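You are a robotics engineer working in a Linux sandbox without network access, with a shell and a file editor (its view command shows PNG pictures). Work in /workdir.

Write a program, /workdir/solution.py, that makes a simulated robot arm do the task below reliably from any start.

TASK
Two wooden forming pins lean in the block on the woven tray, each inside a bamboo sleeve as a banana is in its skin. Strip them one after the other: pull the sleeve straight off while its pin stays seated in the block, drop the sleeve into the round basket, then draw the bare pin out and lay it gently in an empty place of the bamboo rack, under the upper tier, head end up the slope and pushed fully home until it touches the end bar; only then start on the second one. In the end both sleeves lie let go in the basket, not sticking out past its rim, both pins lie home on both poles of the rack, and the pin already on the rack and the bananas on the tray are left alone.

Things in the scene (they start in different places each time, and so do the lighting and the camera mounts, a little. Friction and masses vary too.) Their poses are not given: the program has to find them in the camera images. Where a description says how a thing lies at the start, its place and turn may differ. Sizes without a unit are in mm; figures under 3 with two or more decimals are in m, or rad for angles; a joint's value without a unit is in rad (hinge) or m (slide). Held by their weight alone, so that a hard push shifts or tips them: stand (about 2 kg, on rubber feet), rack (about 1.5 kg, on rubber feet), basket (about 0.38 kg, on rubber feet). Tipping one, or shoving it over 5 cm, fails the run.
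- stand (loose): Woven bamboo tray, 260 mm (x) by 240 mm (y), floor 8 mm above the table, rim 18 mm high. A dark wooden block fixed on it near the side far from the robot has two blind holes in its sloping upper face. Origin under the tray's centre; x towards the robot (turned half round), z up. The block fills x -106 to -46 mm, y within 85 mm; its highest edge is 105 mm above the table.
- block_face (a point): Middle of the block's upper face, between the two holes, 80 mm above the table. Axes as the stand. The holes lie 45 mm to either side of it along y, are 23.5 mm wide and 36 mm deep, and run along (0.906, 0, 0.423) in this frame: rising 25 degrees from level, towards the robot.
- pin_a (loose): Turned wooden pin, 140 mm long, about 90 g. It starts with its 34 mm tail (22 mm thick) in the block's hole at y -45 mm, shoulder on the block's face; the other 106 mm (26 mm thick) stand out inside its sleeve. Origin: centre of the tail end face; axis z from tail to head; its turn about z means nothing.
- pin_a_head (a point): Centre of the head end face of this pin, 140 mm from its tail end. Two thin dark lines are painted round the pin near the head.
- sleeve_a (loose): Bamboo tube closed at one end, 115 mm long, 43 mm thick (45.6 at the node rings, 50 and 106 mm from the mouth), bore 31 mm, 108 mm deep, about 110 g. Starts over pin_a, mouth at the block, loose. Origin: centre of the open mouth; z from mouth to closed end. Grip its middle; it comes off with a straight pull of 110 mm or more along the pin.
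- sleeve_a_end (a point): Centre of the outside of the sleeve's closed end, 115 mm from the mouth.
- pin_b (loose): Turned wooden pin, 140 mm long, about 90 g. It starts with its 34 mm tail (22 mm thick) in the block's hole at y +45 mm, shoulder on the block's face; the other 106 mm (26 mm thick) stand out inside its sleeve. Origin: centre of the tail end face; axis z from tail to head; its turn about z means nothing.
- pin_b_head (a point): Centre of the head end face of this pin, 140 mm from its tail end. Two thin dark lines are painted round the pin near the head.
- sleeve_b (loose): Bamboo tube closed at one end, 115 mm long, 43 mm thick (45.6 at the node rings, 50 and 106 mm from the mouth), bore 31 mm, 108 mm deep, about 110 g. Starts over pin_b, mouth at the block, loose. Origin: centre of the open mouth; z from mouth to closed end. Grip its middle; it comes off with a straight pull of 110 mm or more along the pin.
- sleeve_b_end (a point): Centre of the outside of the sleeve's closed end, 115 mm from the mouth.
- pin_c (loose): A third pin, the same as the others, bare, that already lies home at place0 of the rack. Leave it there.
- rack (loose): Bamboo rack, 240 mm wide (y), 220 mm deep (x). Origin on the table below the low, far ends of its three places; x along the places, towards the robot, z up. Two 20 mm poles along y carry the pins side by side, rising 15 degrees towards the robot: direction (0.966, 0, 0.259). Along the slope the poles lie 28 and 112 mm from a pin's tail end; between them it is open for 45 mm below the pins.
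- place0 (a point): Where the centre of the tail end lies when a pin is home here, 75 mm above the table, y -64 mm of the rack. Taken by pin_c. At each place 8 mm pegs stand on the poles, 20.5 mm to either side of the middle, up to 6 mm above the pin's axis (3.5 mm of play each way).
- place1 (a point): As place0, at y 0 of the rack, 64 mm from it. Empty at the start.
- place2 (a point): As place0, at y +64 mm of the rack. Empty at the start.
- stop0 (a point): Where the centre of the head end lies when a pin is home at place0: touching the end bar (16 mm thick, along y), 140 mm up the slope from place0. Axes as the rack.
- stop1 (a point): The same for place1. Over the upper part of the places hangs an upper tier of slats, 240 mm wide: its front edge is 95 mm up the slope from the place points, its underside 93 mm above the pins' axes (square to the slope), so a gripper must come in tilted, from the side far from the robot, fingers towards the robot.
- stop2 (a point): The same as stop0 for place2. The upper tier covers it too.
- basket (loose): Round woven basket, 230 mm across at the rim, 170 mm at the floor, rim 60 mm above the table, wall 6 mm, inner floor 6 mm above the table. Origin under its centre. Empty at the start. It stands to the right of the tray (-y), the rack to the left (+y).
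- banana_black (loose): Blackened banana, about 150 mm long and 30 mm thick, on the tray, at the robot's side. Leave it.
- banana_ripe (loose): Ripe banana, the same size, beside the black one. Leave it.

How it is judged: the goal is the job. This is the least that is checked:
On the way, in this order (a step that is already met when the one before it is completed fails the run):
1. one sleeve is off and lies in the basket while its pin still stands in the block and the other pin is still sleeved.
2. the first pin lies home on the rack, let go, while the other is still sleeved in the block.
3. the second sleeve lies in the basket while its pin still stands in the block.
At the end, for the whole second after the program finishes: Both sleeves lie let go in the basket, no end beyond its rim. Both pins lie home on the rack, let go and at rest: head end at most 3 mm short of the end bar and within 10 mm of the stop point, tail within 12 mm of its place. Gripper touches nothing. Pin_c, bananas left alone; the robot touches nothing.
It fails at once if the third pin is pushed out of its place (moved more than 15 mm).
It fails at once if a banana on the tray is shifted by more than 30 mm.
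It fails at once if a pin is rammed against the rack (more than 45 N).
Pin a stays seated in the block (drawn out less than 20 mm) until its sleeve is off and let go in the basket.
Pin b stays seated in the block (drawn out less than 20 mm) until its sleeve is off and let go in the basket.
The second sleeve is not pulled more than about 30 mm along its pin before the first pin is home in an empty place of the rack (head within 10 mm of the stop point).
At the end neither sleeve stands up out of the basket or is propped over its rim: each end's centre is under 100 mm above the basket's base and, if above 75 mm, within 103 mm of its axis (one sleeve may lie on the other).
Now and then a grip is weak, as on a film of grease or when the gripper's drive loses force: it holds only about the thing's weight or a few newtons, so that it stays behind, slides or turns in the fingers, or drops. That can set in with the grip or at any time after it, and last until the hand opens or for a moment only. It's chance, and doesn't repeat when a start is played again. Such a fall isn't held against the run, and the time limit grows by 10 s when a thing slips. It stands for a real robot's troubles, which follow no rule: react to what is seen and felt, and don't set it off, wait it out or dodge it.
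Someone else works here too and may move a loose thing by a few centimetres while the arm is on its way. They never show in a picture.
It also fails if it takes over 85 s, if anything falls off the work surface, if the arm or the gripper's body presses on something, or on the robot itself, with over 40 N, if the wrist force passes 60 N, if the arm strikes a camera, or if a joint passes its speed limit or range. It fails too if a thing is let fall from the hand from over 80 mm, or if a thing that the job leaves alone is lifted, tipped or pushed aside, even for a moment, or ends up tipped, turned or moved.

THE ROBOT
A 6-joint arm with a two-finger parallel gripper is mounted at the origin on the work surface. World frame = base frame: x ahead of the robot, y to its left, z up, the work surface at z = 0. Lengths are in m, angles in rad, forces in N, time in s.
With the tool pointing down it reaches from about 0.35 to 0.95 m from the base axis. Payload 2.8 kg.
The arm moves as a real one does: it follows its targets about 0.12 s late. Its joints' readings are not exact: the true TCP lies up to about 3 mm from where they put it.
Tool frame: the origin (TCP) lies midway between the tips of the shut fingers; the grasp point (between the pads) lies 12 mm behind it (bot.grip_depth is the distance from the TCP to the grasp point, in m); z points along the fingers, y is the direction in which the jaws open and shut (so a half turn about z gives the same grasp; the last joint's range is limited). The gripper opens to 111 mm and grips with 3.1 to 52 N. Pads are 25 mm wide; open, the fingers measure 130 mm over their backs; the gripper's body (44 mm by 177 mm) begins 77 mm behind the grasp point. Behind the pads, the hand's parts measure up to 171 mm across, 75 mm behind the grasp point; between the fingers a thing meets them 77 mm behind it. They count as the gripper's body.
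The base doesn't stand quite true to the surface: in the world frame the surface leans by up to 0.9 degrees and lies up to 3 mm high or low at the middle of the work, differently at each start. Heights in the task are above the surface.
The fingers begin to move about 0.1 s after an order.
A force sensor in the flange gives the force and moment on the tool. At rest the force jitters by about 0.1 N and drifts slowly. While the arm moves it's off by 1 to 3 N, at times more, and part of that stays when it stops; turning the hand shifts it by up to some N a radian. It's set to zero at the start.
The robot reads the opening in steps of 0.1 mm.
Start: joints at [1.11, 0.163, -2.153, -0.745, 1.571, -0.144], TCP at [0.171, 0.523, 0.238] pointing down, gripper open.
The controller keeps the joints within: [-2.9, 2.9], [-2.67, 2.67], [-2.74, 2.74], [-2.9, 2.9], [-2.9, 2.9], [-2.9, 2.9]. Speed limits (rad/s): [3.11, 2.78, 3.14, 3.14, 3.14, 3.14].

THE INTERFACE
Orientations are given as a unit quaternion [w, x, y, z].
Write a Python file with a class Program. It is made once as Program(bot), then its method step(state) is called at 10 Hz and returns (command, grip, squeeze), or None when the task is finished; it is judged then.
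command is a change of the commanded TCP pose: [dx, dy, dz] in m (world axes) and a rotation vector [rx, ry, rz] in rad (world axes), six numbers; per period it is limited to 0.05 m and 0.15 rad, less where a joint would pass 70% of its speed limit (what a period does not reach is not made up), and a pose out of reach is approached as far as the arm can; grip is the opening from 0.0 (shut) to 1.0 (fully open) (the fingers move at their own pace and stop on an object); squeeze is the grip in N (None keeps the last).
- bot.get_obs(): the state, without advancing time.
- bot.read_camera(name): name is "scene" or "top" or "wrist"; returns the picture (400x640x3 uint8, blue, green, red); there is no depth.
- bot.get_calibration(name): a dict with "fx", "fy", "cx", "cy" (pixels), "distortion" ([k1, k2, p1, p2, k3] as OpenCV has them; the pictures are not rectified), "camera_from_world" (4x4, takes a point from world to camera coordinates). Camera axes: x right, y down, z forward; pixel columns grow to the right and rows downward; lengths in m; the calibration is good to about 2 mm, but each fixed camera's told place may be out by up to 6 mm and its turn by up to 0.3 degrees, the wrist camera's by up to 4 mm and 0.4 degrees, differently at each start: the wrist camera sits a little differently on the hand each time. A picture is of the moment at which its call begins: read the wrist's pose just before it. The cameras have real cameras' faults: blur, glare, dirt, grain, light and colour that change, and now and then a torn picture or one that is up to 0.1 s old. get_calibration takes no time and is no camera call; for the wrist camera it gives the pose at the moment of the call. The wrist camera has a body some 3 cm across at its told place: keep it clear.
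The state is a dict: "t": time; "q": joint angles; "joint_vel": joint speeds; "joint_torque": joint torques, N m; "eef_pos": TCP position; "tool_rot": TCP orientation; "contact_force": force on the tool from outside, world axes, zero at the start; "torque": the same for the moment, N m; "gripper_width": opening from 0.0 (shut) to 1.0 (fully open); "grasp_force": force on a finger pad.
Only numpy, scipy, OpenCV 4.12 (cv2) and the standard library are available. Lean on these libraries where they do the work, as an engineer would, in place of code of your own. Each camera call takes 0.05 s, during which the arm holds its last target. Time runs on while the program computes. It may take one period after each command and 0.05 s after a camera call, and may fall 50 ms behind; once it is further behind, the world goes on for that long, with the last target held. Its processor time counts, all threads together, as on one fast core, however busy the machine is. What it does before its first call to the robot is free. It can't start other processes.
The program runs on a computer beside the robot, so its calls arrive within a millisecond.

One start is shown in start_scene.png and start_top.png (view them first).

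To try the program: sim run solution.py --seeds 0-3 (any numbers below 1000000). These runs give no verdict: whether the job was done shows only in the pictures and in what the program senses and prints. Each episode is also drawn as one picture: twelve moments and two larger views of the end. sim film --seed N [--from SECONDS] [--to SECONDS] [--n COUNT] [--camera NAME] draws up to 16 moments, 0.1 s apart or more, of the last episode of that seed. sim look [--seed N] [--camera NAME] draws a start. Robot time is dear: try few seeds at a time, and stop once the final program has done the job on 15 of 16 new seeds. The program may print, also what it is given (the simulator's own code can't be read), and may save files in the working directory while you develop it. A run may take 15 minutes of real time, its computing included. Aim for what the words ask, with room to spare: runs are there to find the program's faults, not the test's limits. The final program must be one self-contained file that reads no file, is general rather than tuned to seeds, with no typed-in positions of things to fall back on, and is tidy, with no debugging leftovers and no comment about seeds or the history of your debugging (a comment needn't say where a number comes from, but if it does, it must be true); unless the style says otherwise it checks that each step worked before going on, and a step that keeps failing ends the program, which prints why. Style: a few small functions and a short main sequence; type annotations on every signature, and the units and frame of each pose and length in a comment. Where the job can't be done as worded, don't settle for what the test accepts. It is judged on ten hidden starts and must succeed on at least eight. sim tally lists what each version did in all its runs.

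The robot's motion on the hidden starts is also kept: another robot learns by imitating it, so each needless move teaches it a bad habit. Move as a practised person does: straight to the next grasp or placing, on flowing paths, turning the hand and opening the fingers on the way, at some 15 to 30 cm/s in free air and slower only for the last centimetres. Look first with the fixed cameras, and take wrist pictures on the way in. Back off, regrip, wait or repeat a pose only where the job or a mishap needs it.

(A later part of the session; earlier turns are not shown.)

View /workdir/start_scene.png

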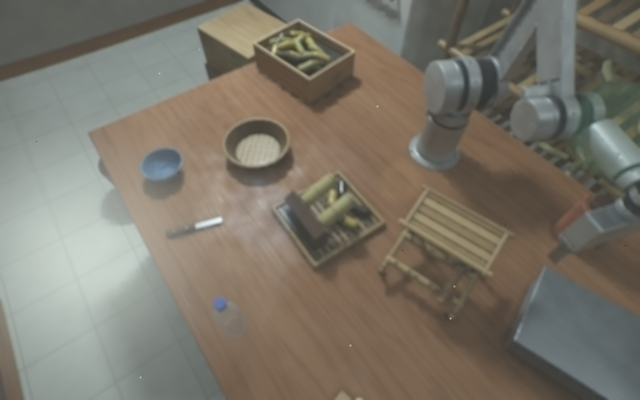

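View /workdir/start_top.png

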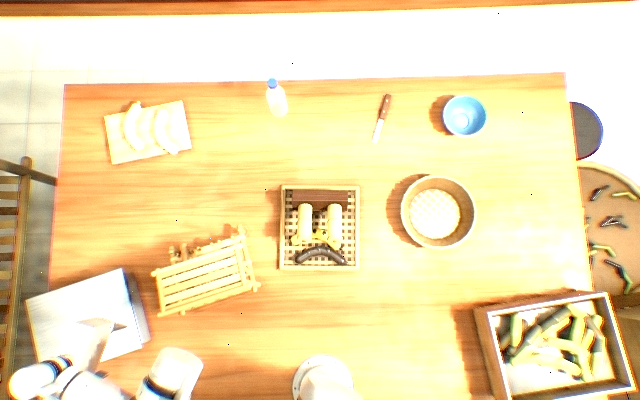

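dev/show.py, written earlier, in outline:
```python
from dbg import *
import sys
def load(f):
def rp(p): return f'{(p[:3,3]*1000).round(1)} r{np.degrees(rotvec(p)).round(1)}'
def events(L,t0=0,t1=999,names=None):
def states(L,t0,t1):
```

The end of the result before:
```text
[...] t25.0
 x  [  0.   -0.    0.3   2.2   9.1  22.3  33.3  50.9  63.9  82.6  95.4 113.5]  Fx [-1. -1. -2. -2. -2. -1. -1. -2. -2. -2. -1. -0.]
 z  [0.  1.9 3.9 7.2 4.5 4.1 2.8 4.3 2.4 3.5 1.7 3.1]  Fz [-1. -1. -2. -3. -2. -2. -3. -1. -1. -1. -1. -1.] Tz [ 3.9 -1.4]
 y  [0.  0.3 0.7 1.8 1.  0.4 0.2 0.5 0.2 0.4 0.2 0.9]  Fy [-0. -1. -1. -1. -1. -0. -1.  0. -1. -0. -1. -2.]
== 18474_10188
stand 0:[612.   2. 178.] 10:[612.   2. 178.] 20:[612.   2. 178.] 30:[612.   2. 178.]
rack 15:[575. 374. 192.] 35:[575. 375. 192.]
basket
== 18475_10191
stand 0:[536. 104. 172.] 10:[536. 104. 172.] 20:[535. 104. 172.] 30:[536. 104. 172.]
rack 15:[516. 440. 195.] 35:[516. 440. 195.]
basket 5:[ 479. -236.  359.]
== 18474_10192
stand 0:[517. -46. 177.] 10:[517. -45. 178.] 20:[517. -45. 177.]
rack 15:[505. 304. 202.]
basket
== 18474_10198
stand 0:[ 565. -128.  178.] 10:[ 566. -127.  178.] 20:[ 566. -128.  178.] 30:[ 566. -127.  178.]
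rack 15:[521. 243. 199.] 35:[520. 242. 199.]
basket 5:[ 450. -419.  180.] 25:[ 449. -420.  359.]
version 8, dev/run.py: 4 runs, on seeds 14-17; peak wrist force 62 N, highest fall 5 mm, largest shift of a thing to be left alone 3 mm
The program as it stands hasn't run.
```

```bash
cd /workdir/dev && python3 show.py e 18474_10192 0 30 basket stand TAKE_FROM_BLOCK DROP_IN_BASKET RELEASE lying in_hand | grep -v 'stand #[1-9][0-9]'; python3 show.py s 18474_10192 27 29;python3 show.py s 18474_10192 8.5 11
```

View /workdir/pics/film_34_16.png

```text
0.00 stand #1 q0.33 n844 [515.3 -49.7 -11.7] yaw 177.8 tilt [0.1 0. ]
0.00 basket #1 q0.45 n320 [ 375.2 -384.    -9.3] yaw 0.1 tilt [0. 0.]
0.00 TAKE_FROM_BLOCK sleeve
3.27 stand #4 q0.37 n147 [513.1 -53.6  -9.6] yaw 176.7 tilt [ 0.2 -0.1]
3.52 stand #5 q0.37 n171 [513.9 -49.7  -2.7] yaw 177.3 tilt [0.1 0.2]
3.77 stand #6 q0.42 n181 [516.4 -46.1   2.2] yaw 177.2 tilt [0.1 0.1]
4.02 stand #7 q0.40 n231 [517.5 -45.5   3. ] yaw 177.1 tilt [0.1 0.5]
4.27 stand #8 q0.43 n237 [517.6 -45.    3.1] yaw 177.5 tilt [-0.   0.5]
4.52 stand #9 q0.47 n238 [517.4 -44.9   3.4] yaw 177.5 tilt [-0.2  0.5]
5.97 DROP_IN_BASKET sleeve
6.12 in_hand #13 q0.50 n42 [ 1.9  0.2 -0.7] r[-0.   0.5 -0. ]
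6.37 in_hand #14 q0.51 n46 [ 1.7  0.2 -0.6] r[0.  0.2 0. ]
6.62 in_hand #15 q0.36 n58 [10.2  0.1 -0.7] r[-0.  -0.4 -0. ]
6.87 in_hand #16 q0.30 n68 [ 1.4  0.1 -0.8] r[ 0.  -0.3  0. ]
7.12 in_hand #17 q0.29 n68 [ 0.7  0.3 -0.2] r[-0.  -0.6  0. ]
7.37 in_hand #18 q0.35 n67 [1.1 0.3 0.1] r[-0.   0.1 -0. ]
7.62 in_hand #19 q0.48 n68 [ 0.8  0.4 -0.1] r[-0.  0. -0.]
7.87 in_hand #20 q0.52 n68 [0.6 0.4 0.3] r[-0. -0. -0.]
8.12 in_hand #21 q0.48 n68 [0.5 0.4 0.2] r[-0.  -0.1  0. ]
8.37 in_hand #22 q0.43 n67 [0.8 0.4 0.2] r[-0.   0.2 -0. ]
8.62 in_hand #23 q0.52 n68 [0.4 0.4 0.4] r[-0.  -0.4 -0. ]
8.87 in_hand #24 q0.46 n68 [0.9 0.4 0.3] r[-0.   0.1  0. ]
9.12 in_hand #25 q0.43 n68 [ 0.6  0.3 -0.1] r[-0.  -0.2 -0. ]
9.37 in_hand #26 q0.40 n67 [0.5 0.4 0.6] r[-0. -0. -0.]
9.37 basket #26 q0.22 n58 [ 390.1 -379.1   -5.6] yaw 1.2 tilt [0. 0.]
9.62 in_hand #27 q0.45 n68 [0.5 0.4 0.3] r[-0.   0.2 -0. ]
9.62 basket #27 q0.19 n88 [ 390.9 -377.3   -5.1] yaw 359.6 tilt [-0.1 -0. ]
9.87 in_hand #28 q0.47 n68 [0.6 0.4 0.1] r[-0.   0.4  0. ]
9.87 basket #28 q0.20 n84 [ 392.4 -377.5   -4. ] yaw 357.6 tilt [ 0. -0.]
10.12 in_hand #29 q0.40 n65 [ 0.3 -0.2 -2. ] r[-0. -0.  0.]
10.12 basket #29 q0.21 n71 [ 394.6 -380.7   -4.5] yaw 0.2 tilt [0. 0.]
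10.37 RELEASE sleeve
10.67 lying #31 q0.53 n99 [ 421.9 -435.2   33.7] yaw 156.0 tilt [ 4.6 -2. ]
10.67 TAKE_FROM_BLOCK pin
15.37 in_hand #42 q0.82 n4 [1.1 0.1 1.2] r[-0.  0. -0.]
15.62 in_hand #43 q0.83 n4 [1.  0.1 0.9] r[-0.  -0.1 -0. ]
15.87 in_hand #44 q0.39 n14 [ 2.5 -0.2  1.8] r[0.  0.6 0.1]
16.12 in_hand #45 q0.38 n43 [ 1.8 -0.   3.2] r[-0.   0.4 -0. ]
16.37 in_hand #46 q0.33 n59 [ 0.  -0.1  3.3] r[0.  0.3 0. ]
16.62 in_hand #47 q0.35 n61 [ 1.9 -0.1  2.5] r[0.  0.3 0. ]
16.87 in_hand #48 q0.36 n53 [-6.6  0.1  3.1] r[-0.  -0.8 -0.1]
17.12 in_hand #49 q0.28 n62 [ 2.3 -0.1  2.5] r[0.  0.6 0. ]
17.37 in_hand #50 q0.32 n62 [ 1.9 -0.   3.3] r[0.  0.4 0. ]
17.62 in_hand #51 q0.30 n61 [ 1.9 -0.1  3.3] r[-0.   0.4 -0. ]
17.87 in_hand #52 q0.36 n59 [ 0.3 -0.1  3.6] r[0.  0.6 0. ]
18.12 in_hand #53 q0.27 n61 [ 1.9 -0.   3.4] r[-0.   0.4 -0. ]
18.37 in_hand #54 q0.25 n61 [2.2 0.2 3.5] r[-0.   0.7 -0. ]
18.62 in_hand #55 q0.26 n58 [1.7 0.2 3. ] r[-0.   0.1 -0.1]
18.87 in_hand #56 q0.29 n58 [-0.2 -0.   2.3] r[-0.  -0.6 -0.1]
19.12 in_hand #57 q0.29 n57 [1.7 0.1 3.1] r[-0.   0.1 -0.1]
19.37 in_hand #58 q0.28 n58 [ 2.1 -0.2  2.9] r[-0.   0.5 -0. ]
19.62 in_hand #59 q0.29 n58 [ 0.1 -0.2  3.6] r[0.  0.4 0. ]
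20.32 RELEASE pin
20.62 TAKE_FROM_BLOCK sleeve
25.32 DROP_IN_BASKET sleeve
25.47 in_hand #72 q0.35 n47 [1.  0.2 1.2] r[-0.   0.4 -0. ]
25.72 in_hand #73 q0.32 n50 [1.  0.  2.5] r[0.  1.2 0.1]
25.97 in_hand #74 q0.35 n67 [-0.3  0.1 -0.1] r[ 0.  -0.6  0.1]
26.22 in_hand #75 q0.30 n68 [ 0.6  0.1 -0.4] r[-0.   0.2 -0. ]
26.47 in_hand #76 q0.32 n67 [-0.   0.1 -0.5] r[-0.  -0.3  0. ]
26.72 in_hand #77 q0.33 n67 [ 0.4  0.3 -0.7] r[0.  0.1 0.1]
26.97 in_hand #78 q0.41 n67 [0.  0.4 0. ] r[0.  0.4 0. ]
27.22 in_hand #79 q0.42 n67 [0.  0.4 0. ] r[0.  0.4 0. ]
27.47 in_hand #80 q0.42 n67 [ 0.2  0.3 -0.3] r[0.  0.4 0. ]
27.47 basket #80 q0.39 n43 [ 384.1 -405.4  -10.3] yaw 359.3 tilt [-0.  0.]
27.72 in_hand #81 q0.45 n67 [ 0.1  0.4 -0.1] r[-0.   0.4 -0. ]
27.72 basket #81 q0.30 n58 [ 380.1 -385.    -8.3] yaw 359.9 tilt [0. 0.]
27.97 in_hand #82 q0.39 n67 [ 0.1  0.3 -0.2] r[0.  0.3 0. ]
28.22 in_hand #83 q0.42 n67 [0.2 1.3 2.8] r[ 0.   1.1 -0.1]
28.47 in_hand #84 q0.38 n67 [-0.1  0.2 -0.4] r[0.  0.2 0. ]
28.47 basket #84 q0.23 n71 [ 388.6 -380.1   -4.4] yaw 0.1 tilt [-0.1  0.1]
28.72 in_hand #85 q0.34 n68 [ 0.4  0.5 -0.2] r[-0.  -0.8  0. ]
28.72 basket #85 q0.27 n58 [ 397.1 -375.1   -4.3] yaw 359.6 tilt [-0.  -0.1]
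27.07 [ 376.5 -109.2  147.3] [ -2.3 -48.8  -9. ] F [-4.8  3.7 -0.5] w43.1 g25.0 cpu8
27.22 [ 374.1 -134.6  146.5] [  0.8 -49.  -12.7] F [-4.8  4.  -0.4] w43.1 g25.0 cpu41
27.32 [ 375.5 -156.3  144.4] [  0.  -52.9 -15.2] F [-5.7  4.9  0. ] w43.1 g25.0 cpu11
27.47 [ 374.1 -186.   136.5] [  2.1 -48.8 -11.8] F [-4.5  5.2 -2.1] w43.1 g25.0 cpu60
27.57 [ 376.2 -207.4  134.5] [  0.7 -52.9 -14.3] F [-4.9  3.2  0.6] w43.1 g25.0 cpu10
27.72 [ 374.7 -236.7  126.9] [  4.7 -49.7 -10.9] F [-5.6  5.5 -1.3] w43.1 g25.0 cpu74
27.82 [ 374.6 -256.   123.3] [  6.7 -54.4 -12.6] F [-4.7  5.  -0.9] w43.1 g25.0 cpu13
27.97 [ 374.5 -284.7  115.3] [  8.1 -45.  -12.2] F [-5.3  5.6 -2.2] w43.1 g25.0 cpu39
28.07 [ 377.6 -304.7  113.1] [  5.8 -37.9 -20.5] F [-4.8  4.8 -0.5] w43.1 g25.0 cpu10
28.22 [ 377.8 -327.4  102.3] [  6.1 -21.7 -23.1] F [-5.4  3.5 -2. ] w43.1 g25.0 cpu39
28.32 [ 379.7 -338.6   96.1] [  4.3 -12.3 -32. ] F [-4.2  4.1  0.4] w43.1 g25.0 cpu12
28.47 [ 379.1 -346.1   78.3] [  9.2  -2.4 -26.7] F [-5.8  4.7 -0.7] w43.1 g25.0 cpu84
28.57 [ 380.7 -348.7   68.6] [  9.8   1.4 -28.1] F [-4.9  3.9 -1.8] w43.1 g25.0 cpu17
28.72 [ 383.  -350.3   53.5] [-1.2  0.8  2.6] F [-40.8  26.9  74.6] w43.2 g43.6 cpu66
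8.62 [ 363.5 -197.7  129.7] [ -1.1 -50.8  -8. ] F [-5.2  4.9  0.6] w43.1 g25.0 cpu31
8.72 [ 361.  -217.4  126.9] [ -0.  -56.9  -8.2] F [-4.1  3.8 -0.5] w43.1 g25.0 cpu11
8.87 [ 357.2 -246.2  120.9] [  2.4 -53.9  -5.3] F [-3.8  4.2 -0.4] w43.1 g25.0 cpu38
8.97 [ 357.5 -267.7  120.1] [  0.8 -58.2  -7.5] F [-4.8  4.4  0.1] w43.1 g25.0 cpu10
9.12 [ 355.6 -297.9  115.3] [  1.3 -53.8  -5.7] F [-4.9  5.8 -0.7] w43.1 g25.0 cpu29
9.22 [ 355.9 -319.5  114.2] [ -0.2 -55.3  -8.9] F [-5.4  5.5 -0.5] w43.1 g25.0 cpu10
9.37 [ 354.  -349.7  109.2] [  0.7 -43.3 -10.8] F [-5.3  4.8 -1. ] w43.1 g25.0 cpu70
9.47 [ 354.7 -369.6  107.3] [ -0.6 -34.7 -19.2] F [-4.1  4.5  0.4] w43.1 g25.0 cpu8
9.62 [ 352.9 -391.2   97.6] [  0.9 -18.4 -22.8] F [-5.2  4.8 -1. ] w43.1 g25.0 cpu62
9.72 [ 353.5 -401.4   91. ] [  0.3  -9.3 -31.2] F [-5.2  4.1 -0.3] w43.1 g25.0 cpu10
9.87 [ 352.3 -407.4   73.3] [  1.4  -3.3 -27.4] F [-4.2  4.1 -0.5] w43.1 g25.0 cpu154
9.97 [ 353.2 -409.6   63.3] [  0.5  -1.1 -28.9] F [-4.6  4.3  0. ] w43.1 g25.0 cpu8
10.12 [ 353.  -408.6   44.7] [  0.8  -2.2 -19.1] F [-2.   6.6  5. ] w43.1 g25.0 cpu47
10.22 [ 354.4 -410.5   37.9] [1.7 0.4 2.4] F [-0.3  5.5  5.7] w43.1 g25.0 cpu10
10.37 [ 356.  -410.7   28.9] [ 0.1  0.6 11.5] F [3.4 6.8 9.2] w43.1 g25.0 cpu0
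10.47 [ 355.5 -410.8   33.4] [0.6 0.7 6.9] F [-4.6  5.  -1.9] w43.1 g25.0 cpu0
10.57 [ 357.  -413.5   42. ] [-0.9  3.4 -1.6] F [-4.9  3.7  0.6] w50.7 g0.0 cpu0
10.67 [ 357.1 -413.7   43.4] [-1.   3.6 -0.2] F [-4.6  3.8 -0.1] w56.6 g0.1 cpu22
10.82 [ 355.8 -412.2   42.1] [0.3 2.1 8.3] F [-4.5  3.9  1. ] w57.3 g0.1 cpu1
10.92 [ 354.6 -410.4   41.9] [ 1.5  0.3 21.3] F [-5.1  4.7  0.1] w57.3 g0.1 cpu0
```

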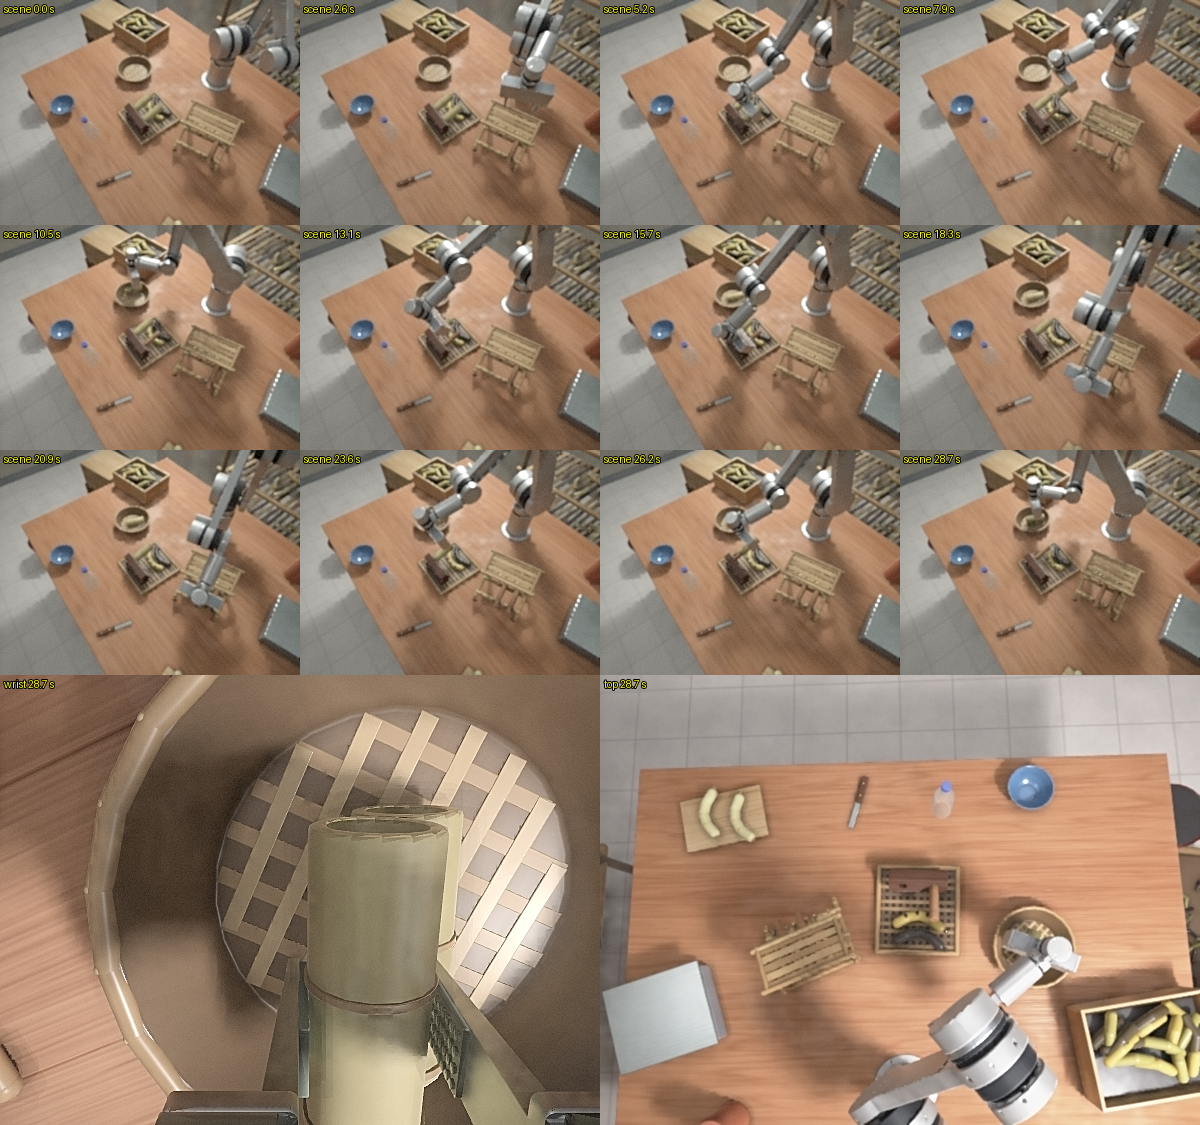

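```bash
cd /workdir/dev && python3 show.py p 18474_10192 24 26 28 31 79 80 81 82 84
```

View /workdir/pics/z.png

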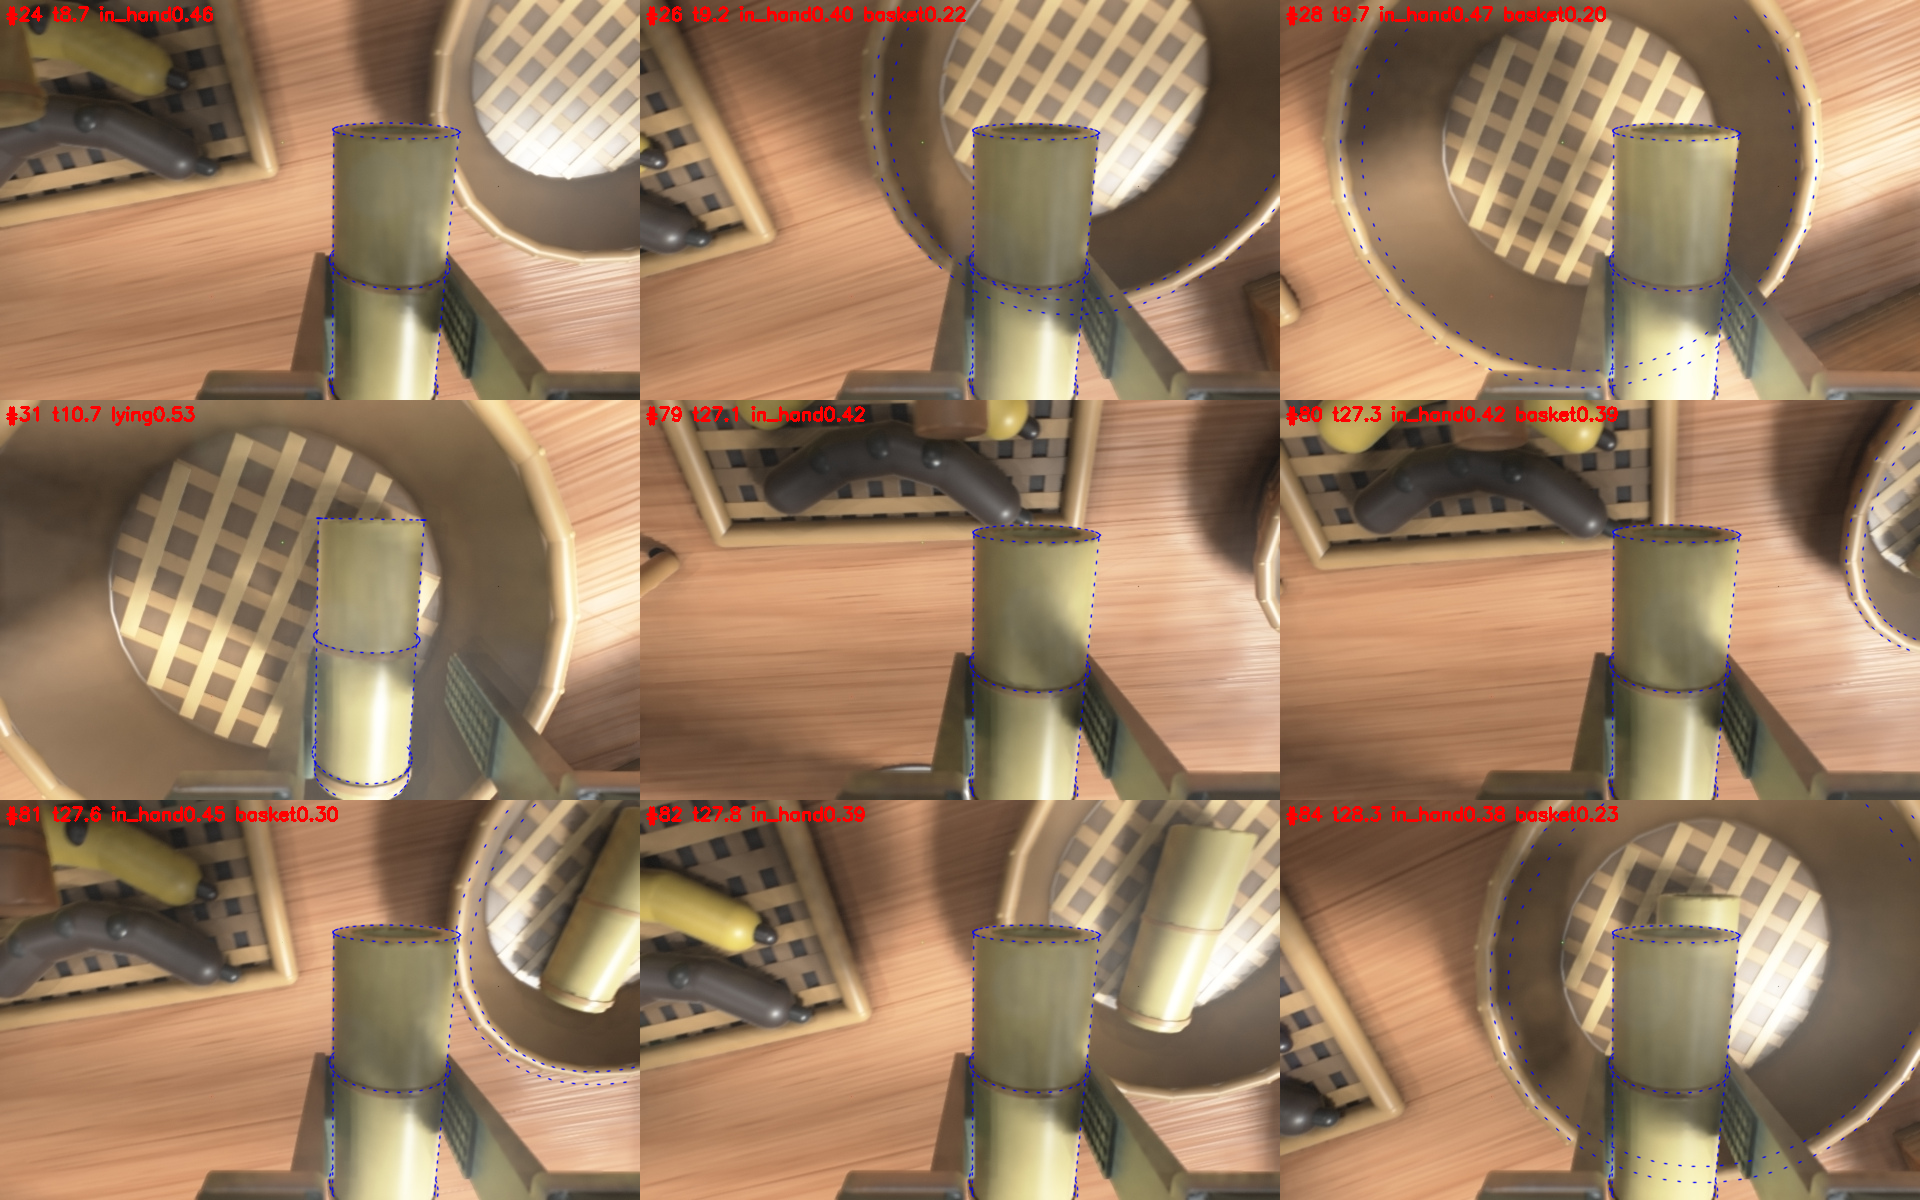

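```bash
cd /workdir/dev && cat > t11.py <<'E'
from show import *
from scipy.optimize import minimize
def getview(L,i,held=None):
    _,s,c,b=L['pics'][i];tcp=toolpose(s);v=View(cv2.imdecode(b,1),c,tcp)
    ev=[a for t,n,j,a in L['ev'] if j==i];v.camera_from_world=ev[0]['cam'];v.clear[-45:]=0;w=s['gripper_width']*.111
    for side in(-1,1): v.cover(apply(tcp,[(x,side*(w/2+y*MM),z*MM) for x in(-.014,.014) for y,z in((-1.5,2),(9,2),(-1.5,-90),(15,-90))]))
    v.cover(SLEEVE.hull(ev[0]['pose']));return v
def shp(R,H,r,Rf,hf):
    s=Shape();rim=[(R*np.cos(a),R*np.sin(a),H) for a in np.linspace(0,2*np.pi,41)]
    for a,b in zip(rim,rim[1:]): s.cylinder(OWN,a,b,r)
    s.ring(turn(y=-np.pi/2),hf,Rf,8);return s
if __name__=='__main__':
    sets=[]
    for f in '18474_10188 18475_10191 18474_10192 18474_10198 18183_7648 18184_7647 16812 16818 16843'.split():
        L=load(f);tr=[t for t,n,i,a in L['ev'] if n=='RELEASE'][0]
        ids=[i for t,n,i,a in L['ev'] if n=='in_hand' and tr-1.3<t<tr];P=[a['pose'] for t,n,i,a in L['ev'] if n=='basket' and t<tr][-1]
        sets.append(([getview(L,i) for i in ids],P))
    def ev(p,show=False):
        s=shp(*p);q=[]
        for vs,P in sets:
            m=fit(vs,s,P,(.02,.02,.005,.008,.008,.001),(14,7,4));q.append(m.quality)
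            if show: print(pp(m.pose),round(m.quality,2),[round(fit([v],s,m.pose,(.02,.02,.005,.008,.008,.001),(14,7,4)).quality,2) for v in vs])
        return -np.mean(q)
    x0=np.array([116,58,3.5,80,6.]);print(ev(x0))
    r=minimize(ev,x0,method='Nelder-Mead',options=dict(initial_simplex=np.vstack([x0,x0+np.diag([2,3,1,2,2])]),maxfev=150));print(r.x,r.fun);ev(r.x,1)
    r=minimize(lambda p:ev([*p,6]),x0[:4],method='Nelder-Mead',options=dict(initial_simplex=np.vstack([x0[:4],x0[:4]+np.diag([2,3,1,2])]),maxfev=120));print(r.x,r.fun);ev([*r.x,6],1)
E
python3 t11.py
```

```text
-0.17458359952518648
[114.7244  56.2723   3.475   82.1828   7.651 ] -0.28783234561109317
[ 638.2 -329.3    0.1] yaw 1.9 tilt [-0.2 -0. ] 0.21 [0.31, 0.11, 0.3, 0.31, 0.29]
[ 480.2 -234.8   -8.4] yaw 359.1 tilt [-0.  -0.9] 0.42 [0.45, 0.46, 0.45, 0.42, 0.46]
[ 399.6 -379.4    1.7] yaw 0.2 tilt [-0.1 -0.5] 0.25 [0.42, 0.3, 0.32, 0.35, 0.28]
[ 449.3 -419.7   -7.2] yaw 0.5 tilt [-0.4 -1.2] 0.27 [0.26, 0.26, 0.29, 0.32, 0.32]
[ 569.  -310.5    3. ] yaw 1.2 tilt [-0.6 -0.2] 0.32 [0.36, 0.34, 0.35, 0.34, 0.34]
[ 538.7 -435.4   -4.7] yaw 1.9 tilt [0.3 0. ] 0.36 [0.39, 0.37, 0.41, 0.35, 0.36]
[ 568.8 -255.8   -1.6] yaw 357.9 tilt [-0.1 -0.1] 0.26 [0.25, 0.32, 0.17, 0.3, 0.35]
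[ 547.7 -320.4    0.5] yaw 0.9 tilt [ 0.1 -0.7] 0.28 [0.28, 0.3, 0.35, 0.29, 0.25]
[ 587.1 -255.4   -4.5] yaw 1.5 tilt [-0.  -1.5] 0.21 [0.22, 0.24, 0.22, 0.28, 0.26]
[113.4614  54.7306   4.3971  82.3622] -0.2877077684756503
[ 638.8 -328.5    0.4] yaw 1.9 tilt [0.2 0.1] 0.18 [0.27, 0.15, 0.28, 0.26, 0.24]
[ 480.4 -236.3   -4.9] yaw 359.1 tilt [-0.1 -1.2] 0.37 [0.37, 0.38, 0.4, 0.4, 0.37]
[ 397.9 -380.6    1.3] yaw 0.2 tilt [ 0.2 -0.5] 0.19 [0.35, 0.31, 0.29, 0.32, 0.37]
[ 449.6 -418.7   -3.9] yaw 0.5 tilt [ 0.1 -0.9] 0.29 [0.29, 0.31, 0.31, 0.36, 0.31]
[ 569.  -310.5    4.7] yaw 1.2 tilt [-0.4 -0.2] 0.36 [0.37, 0.37, 0.37, 0.35, 0.37]
[ 539.2 -436.8   -1.4] yaw 1.9 tilt [ 0.4 -0.5] 0.3 [0.26, 0.31, 0.34, 0.34, 0.33]
[ 568.7 -255.9    0.3] yaw 357.9 tilt [ 0.1 -0.2] 0.3 [0.3, 0.38, 0.22, 0.37, 0.36]
[ 548. -320.    2.] yaw 0.9 tilt [ 0.6 -0.3] 0.3 [0.32, 0.29, 0.33, 0.31, 0.3]
[ 587.5 -255.2   -2.6] yaw 1.5 tilt [ 0.1 -1.3] 0.3 [0.33, 0.34, 0.29, 0.35, 0.3]
```

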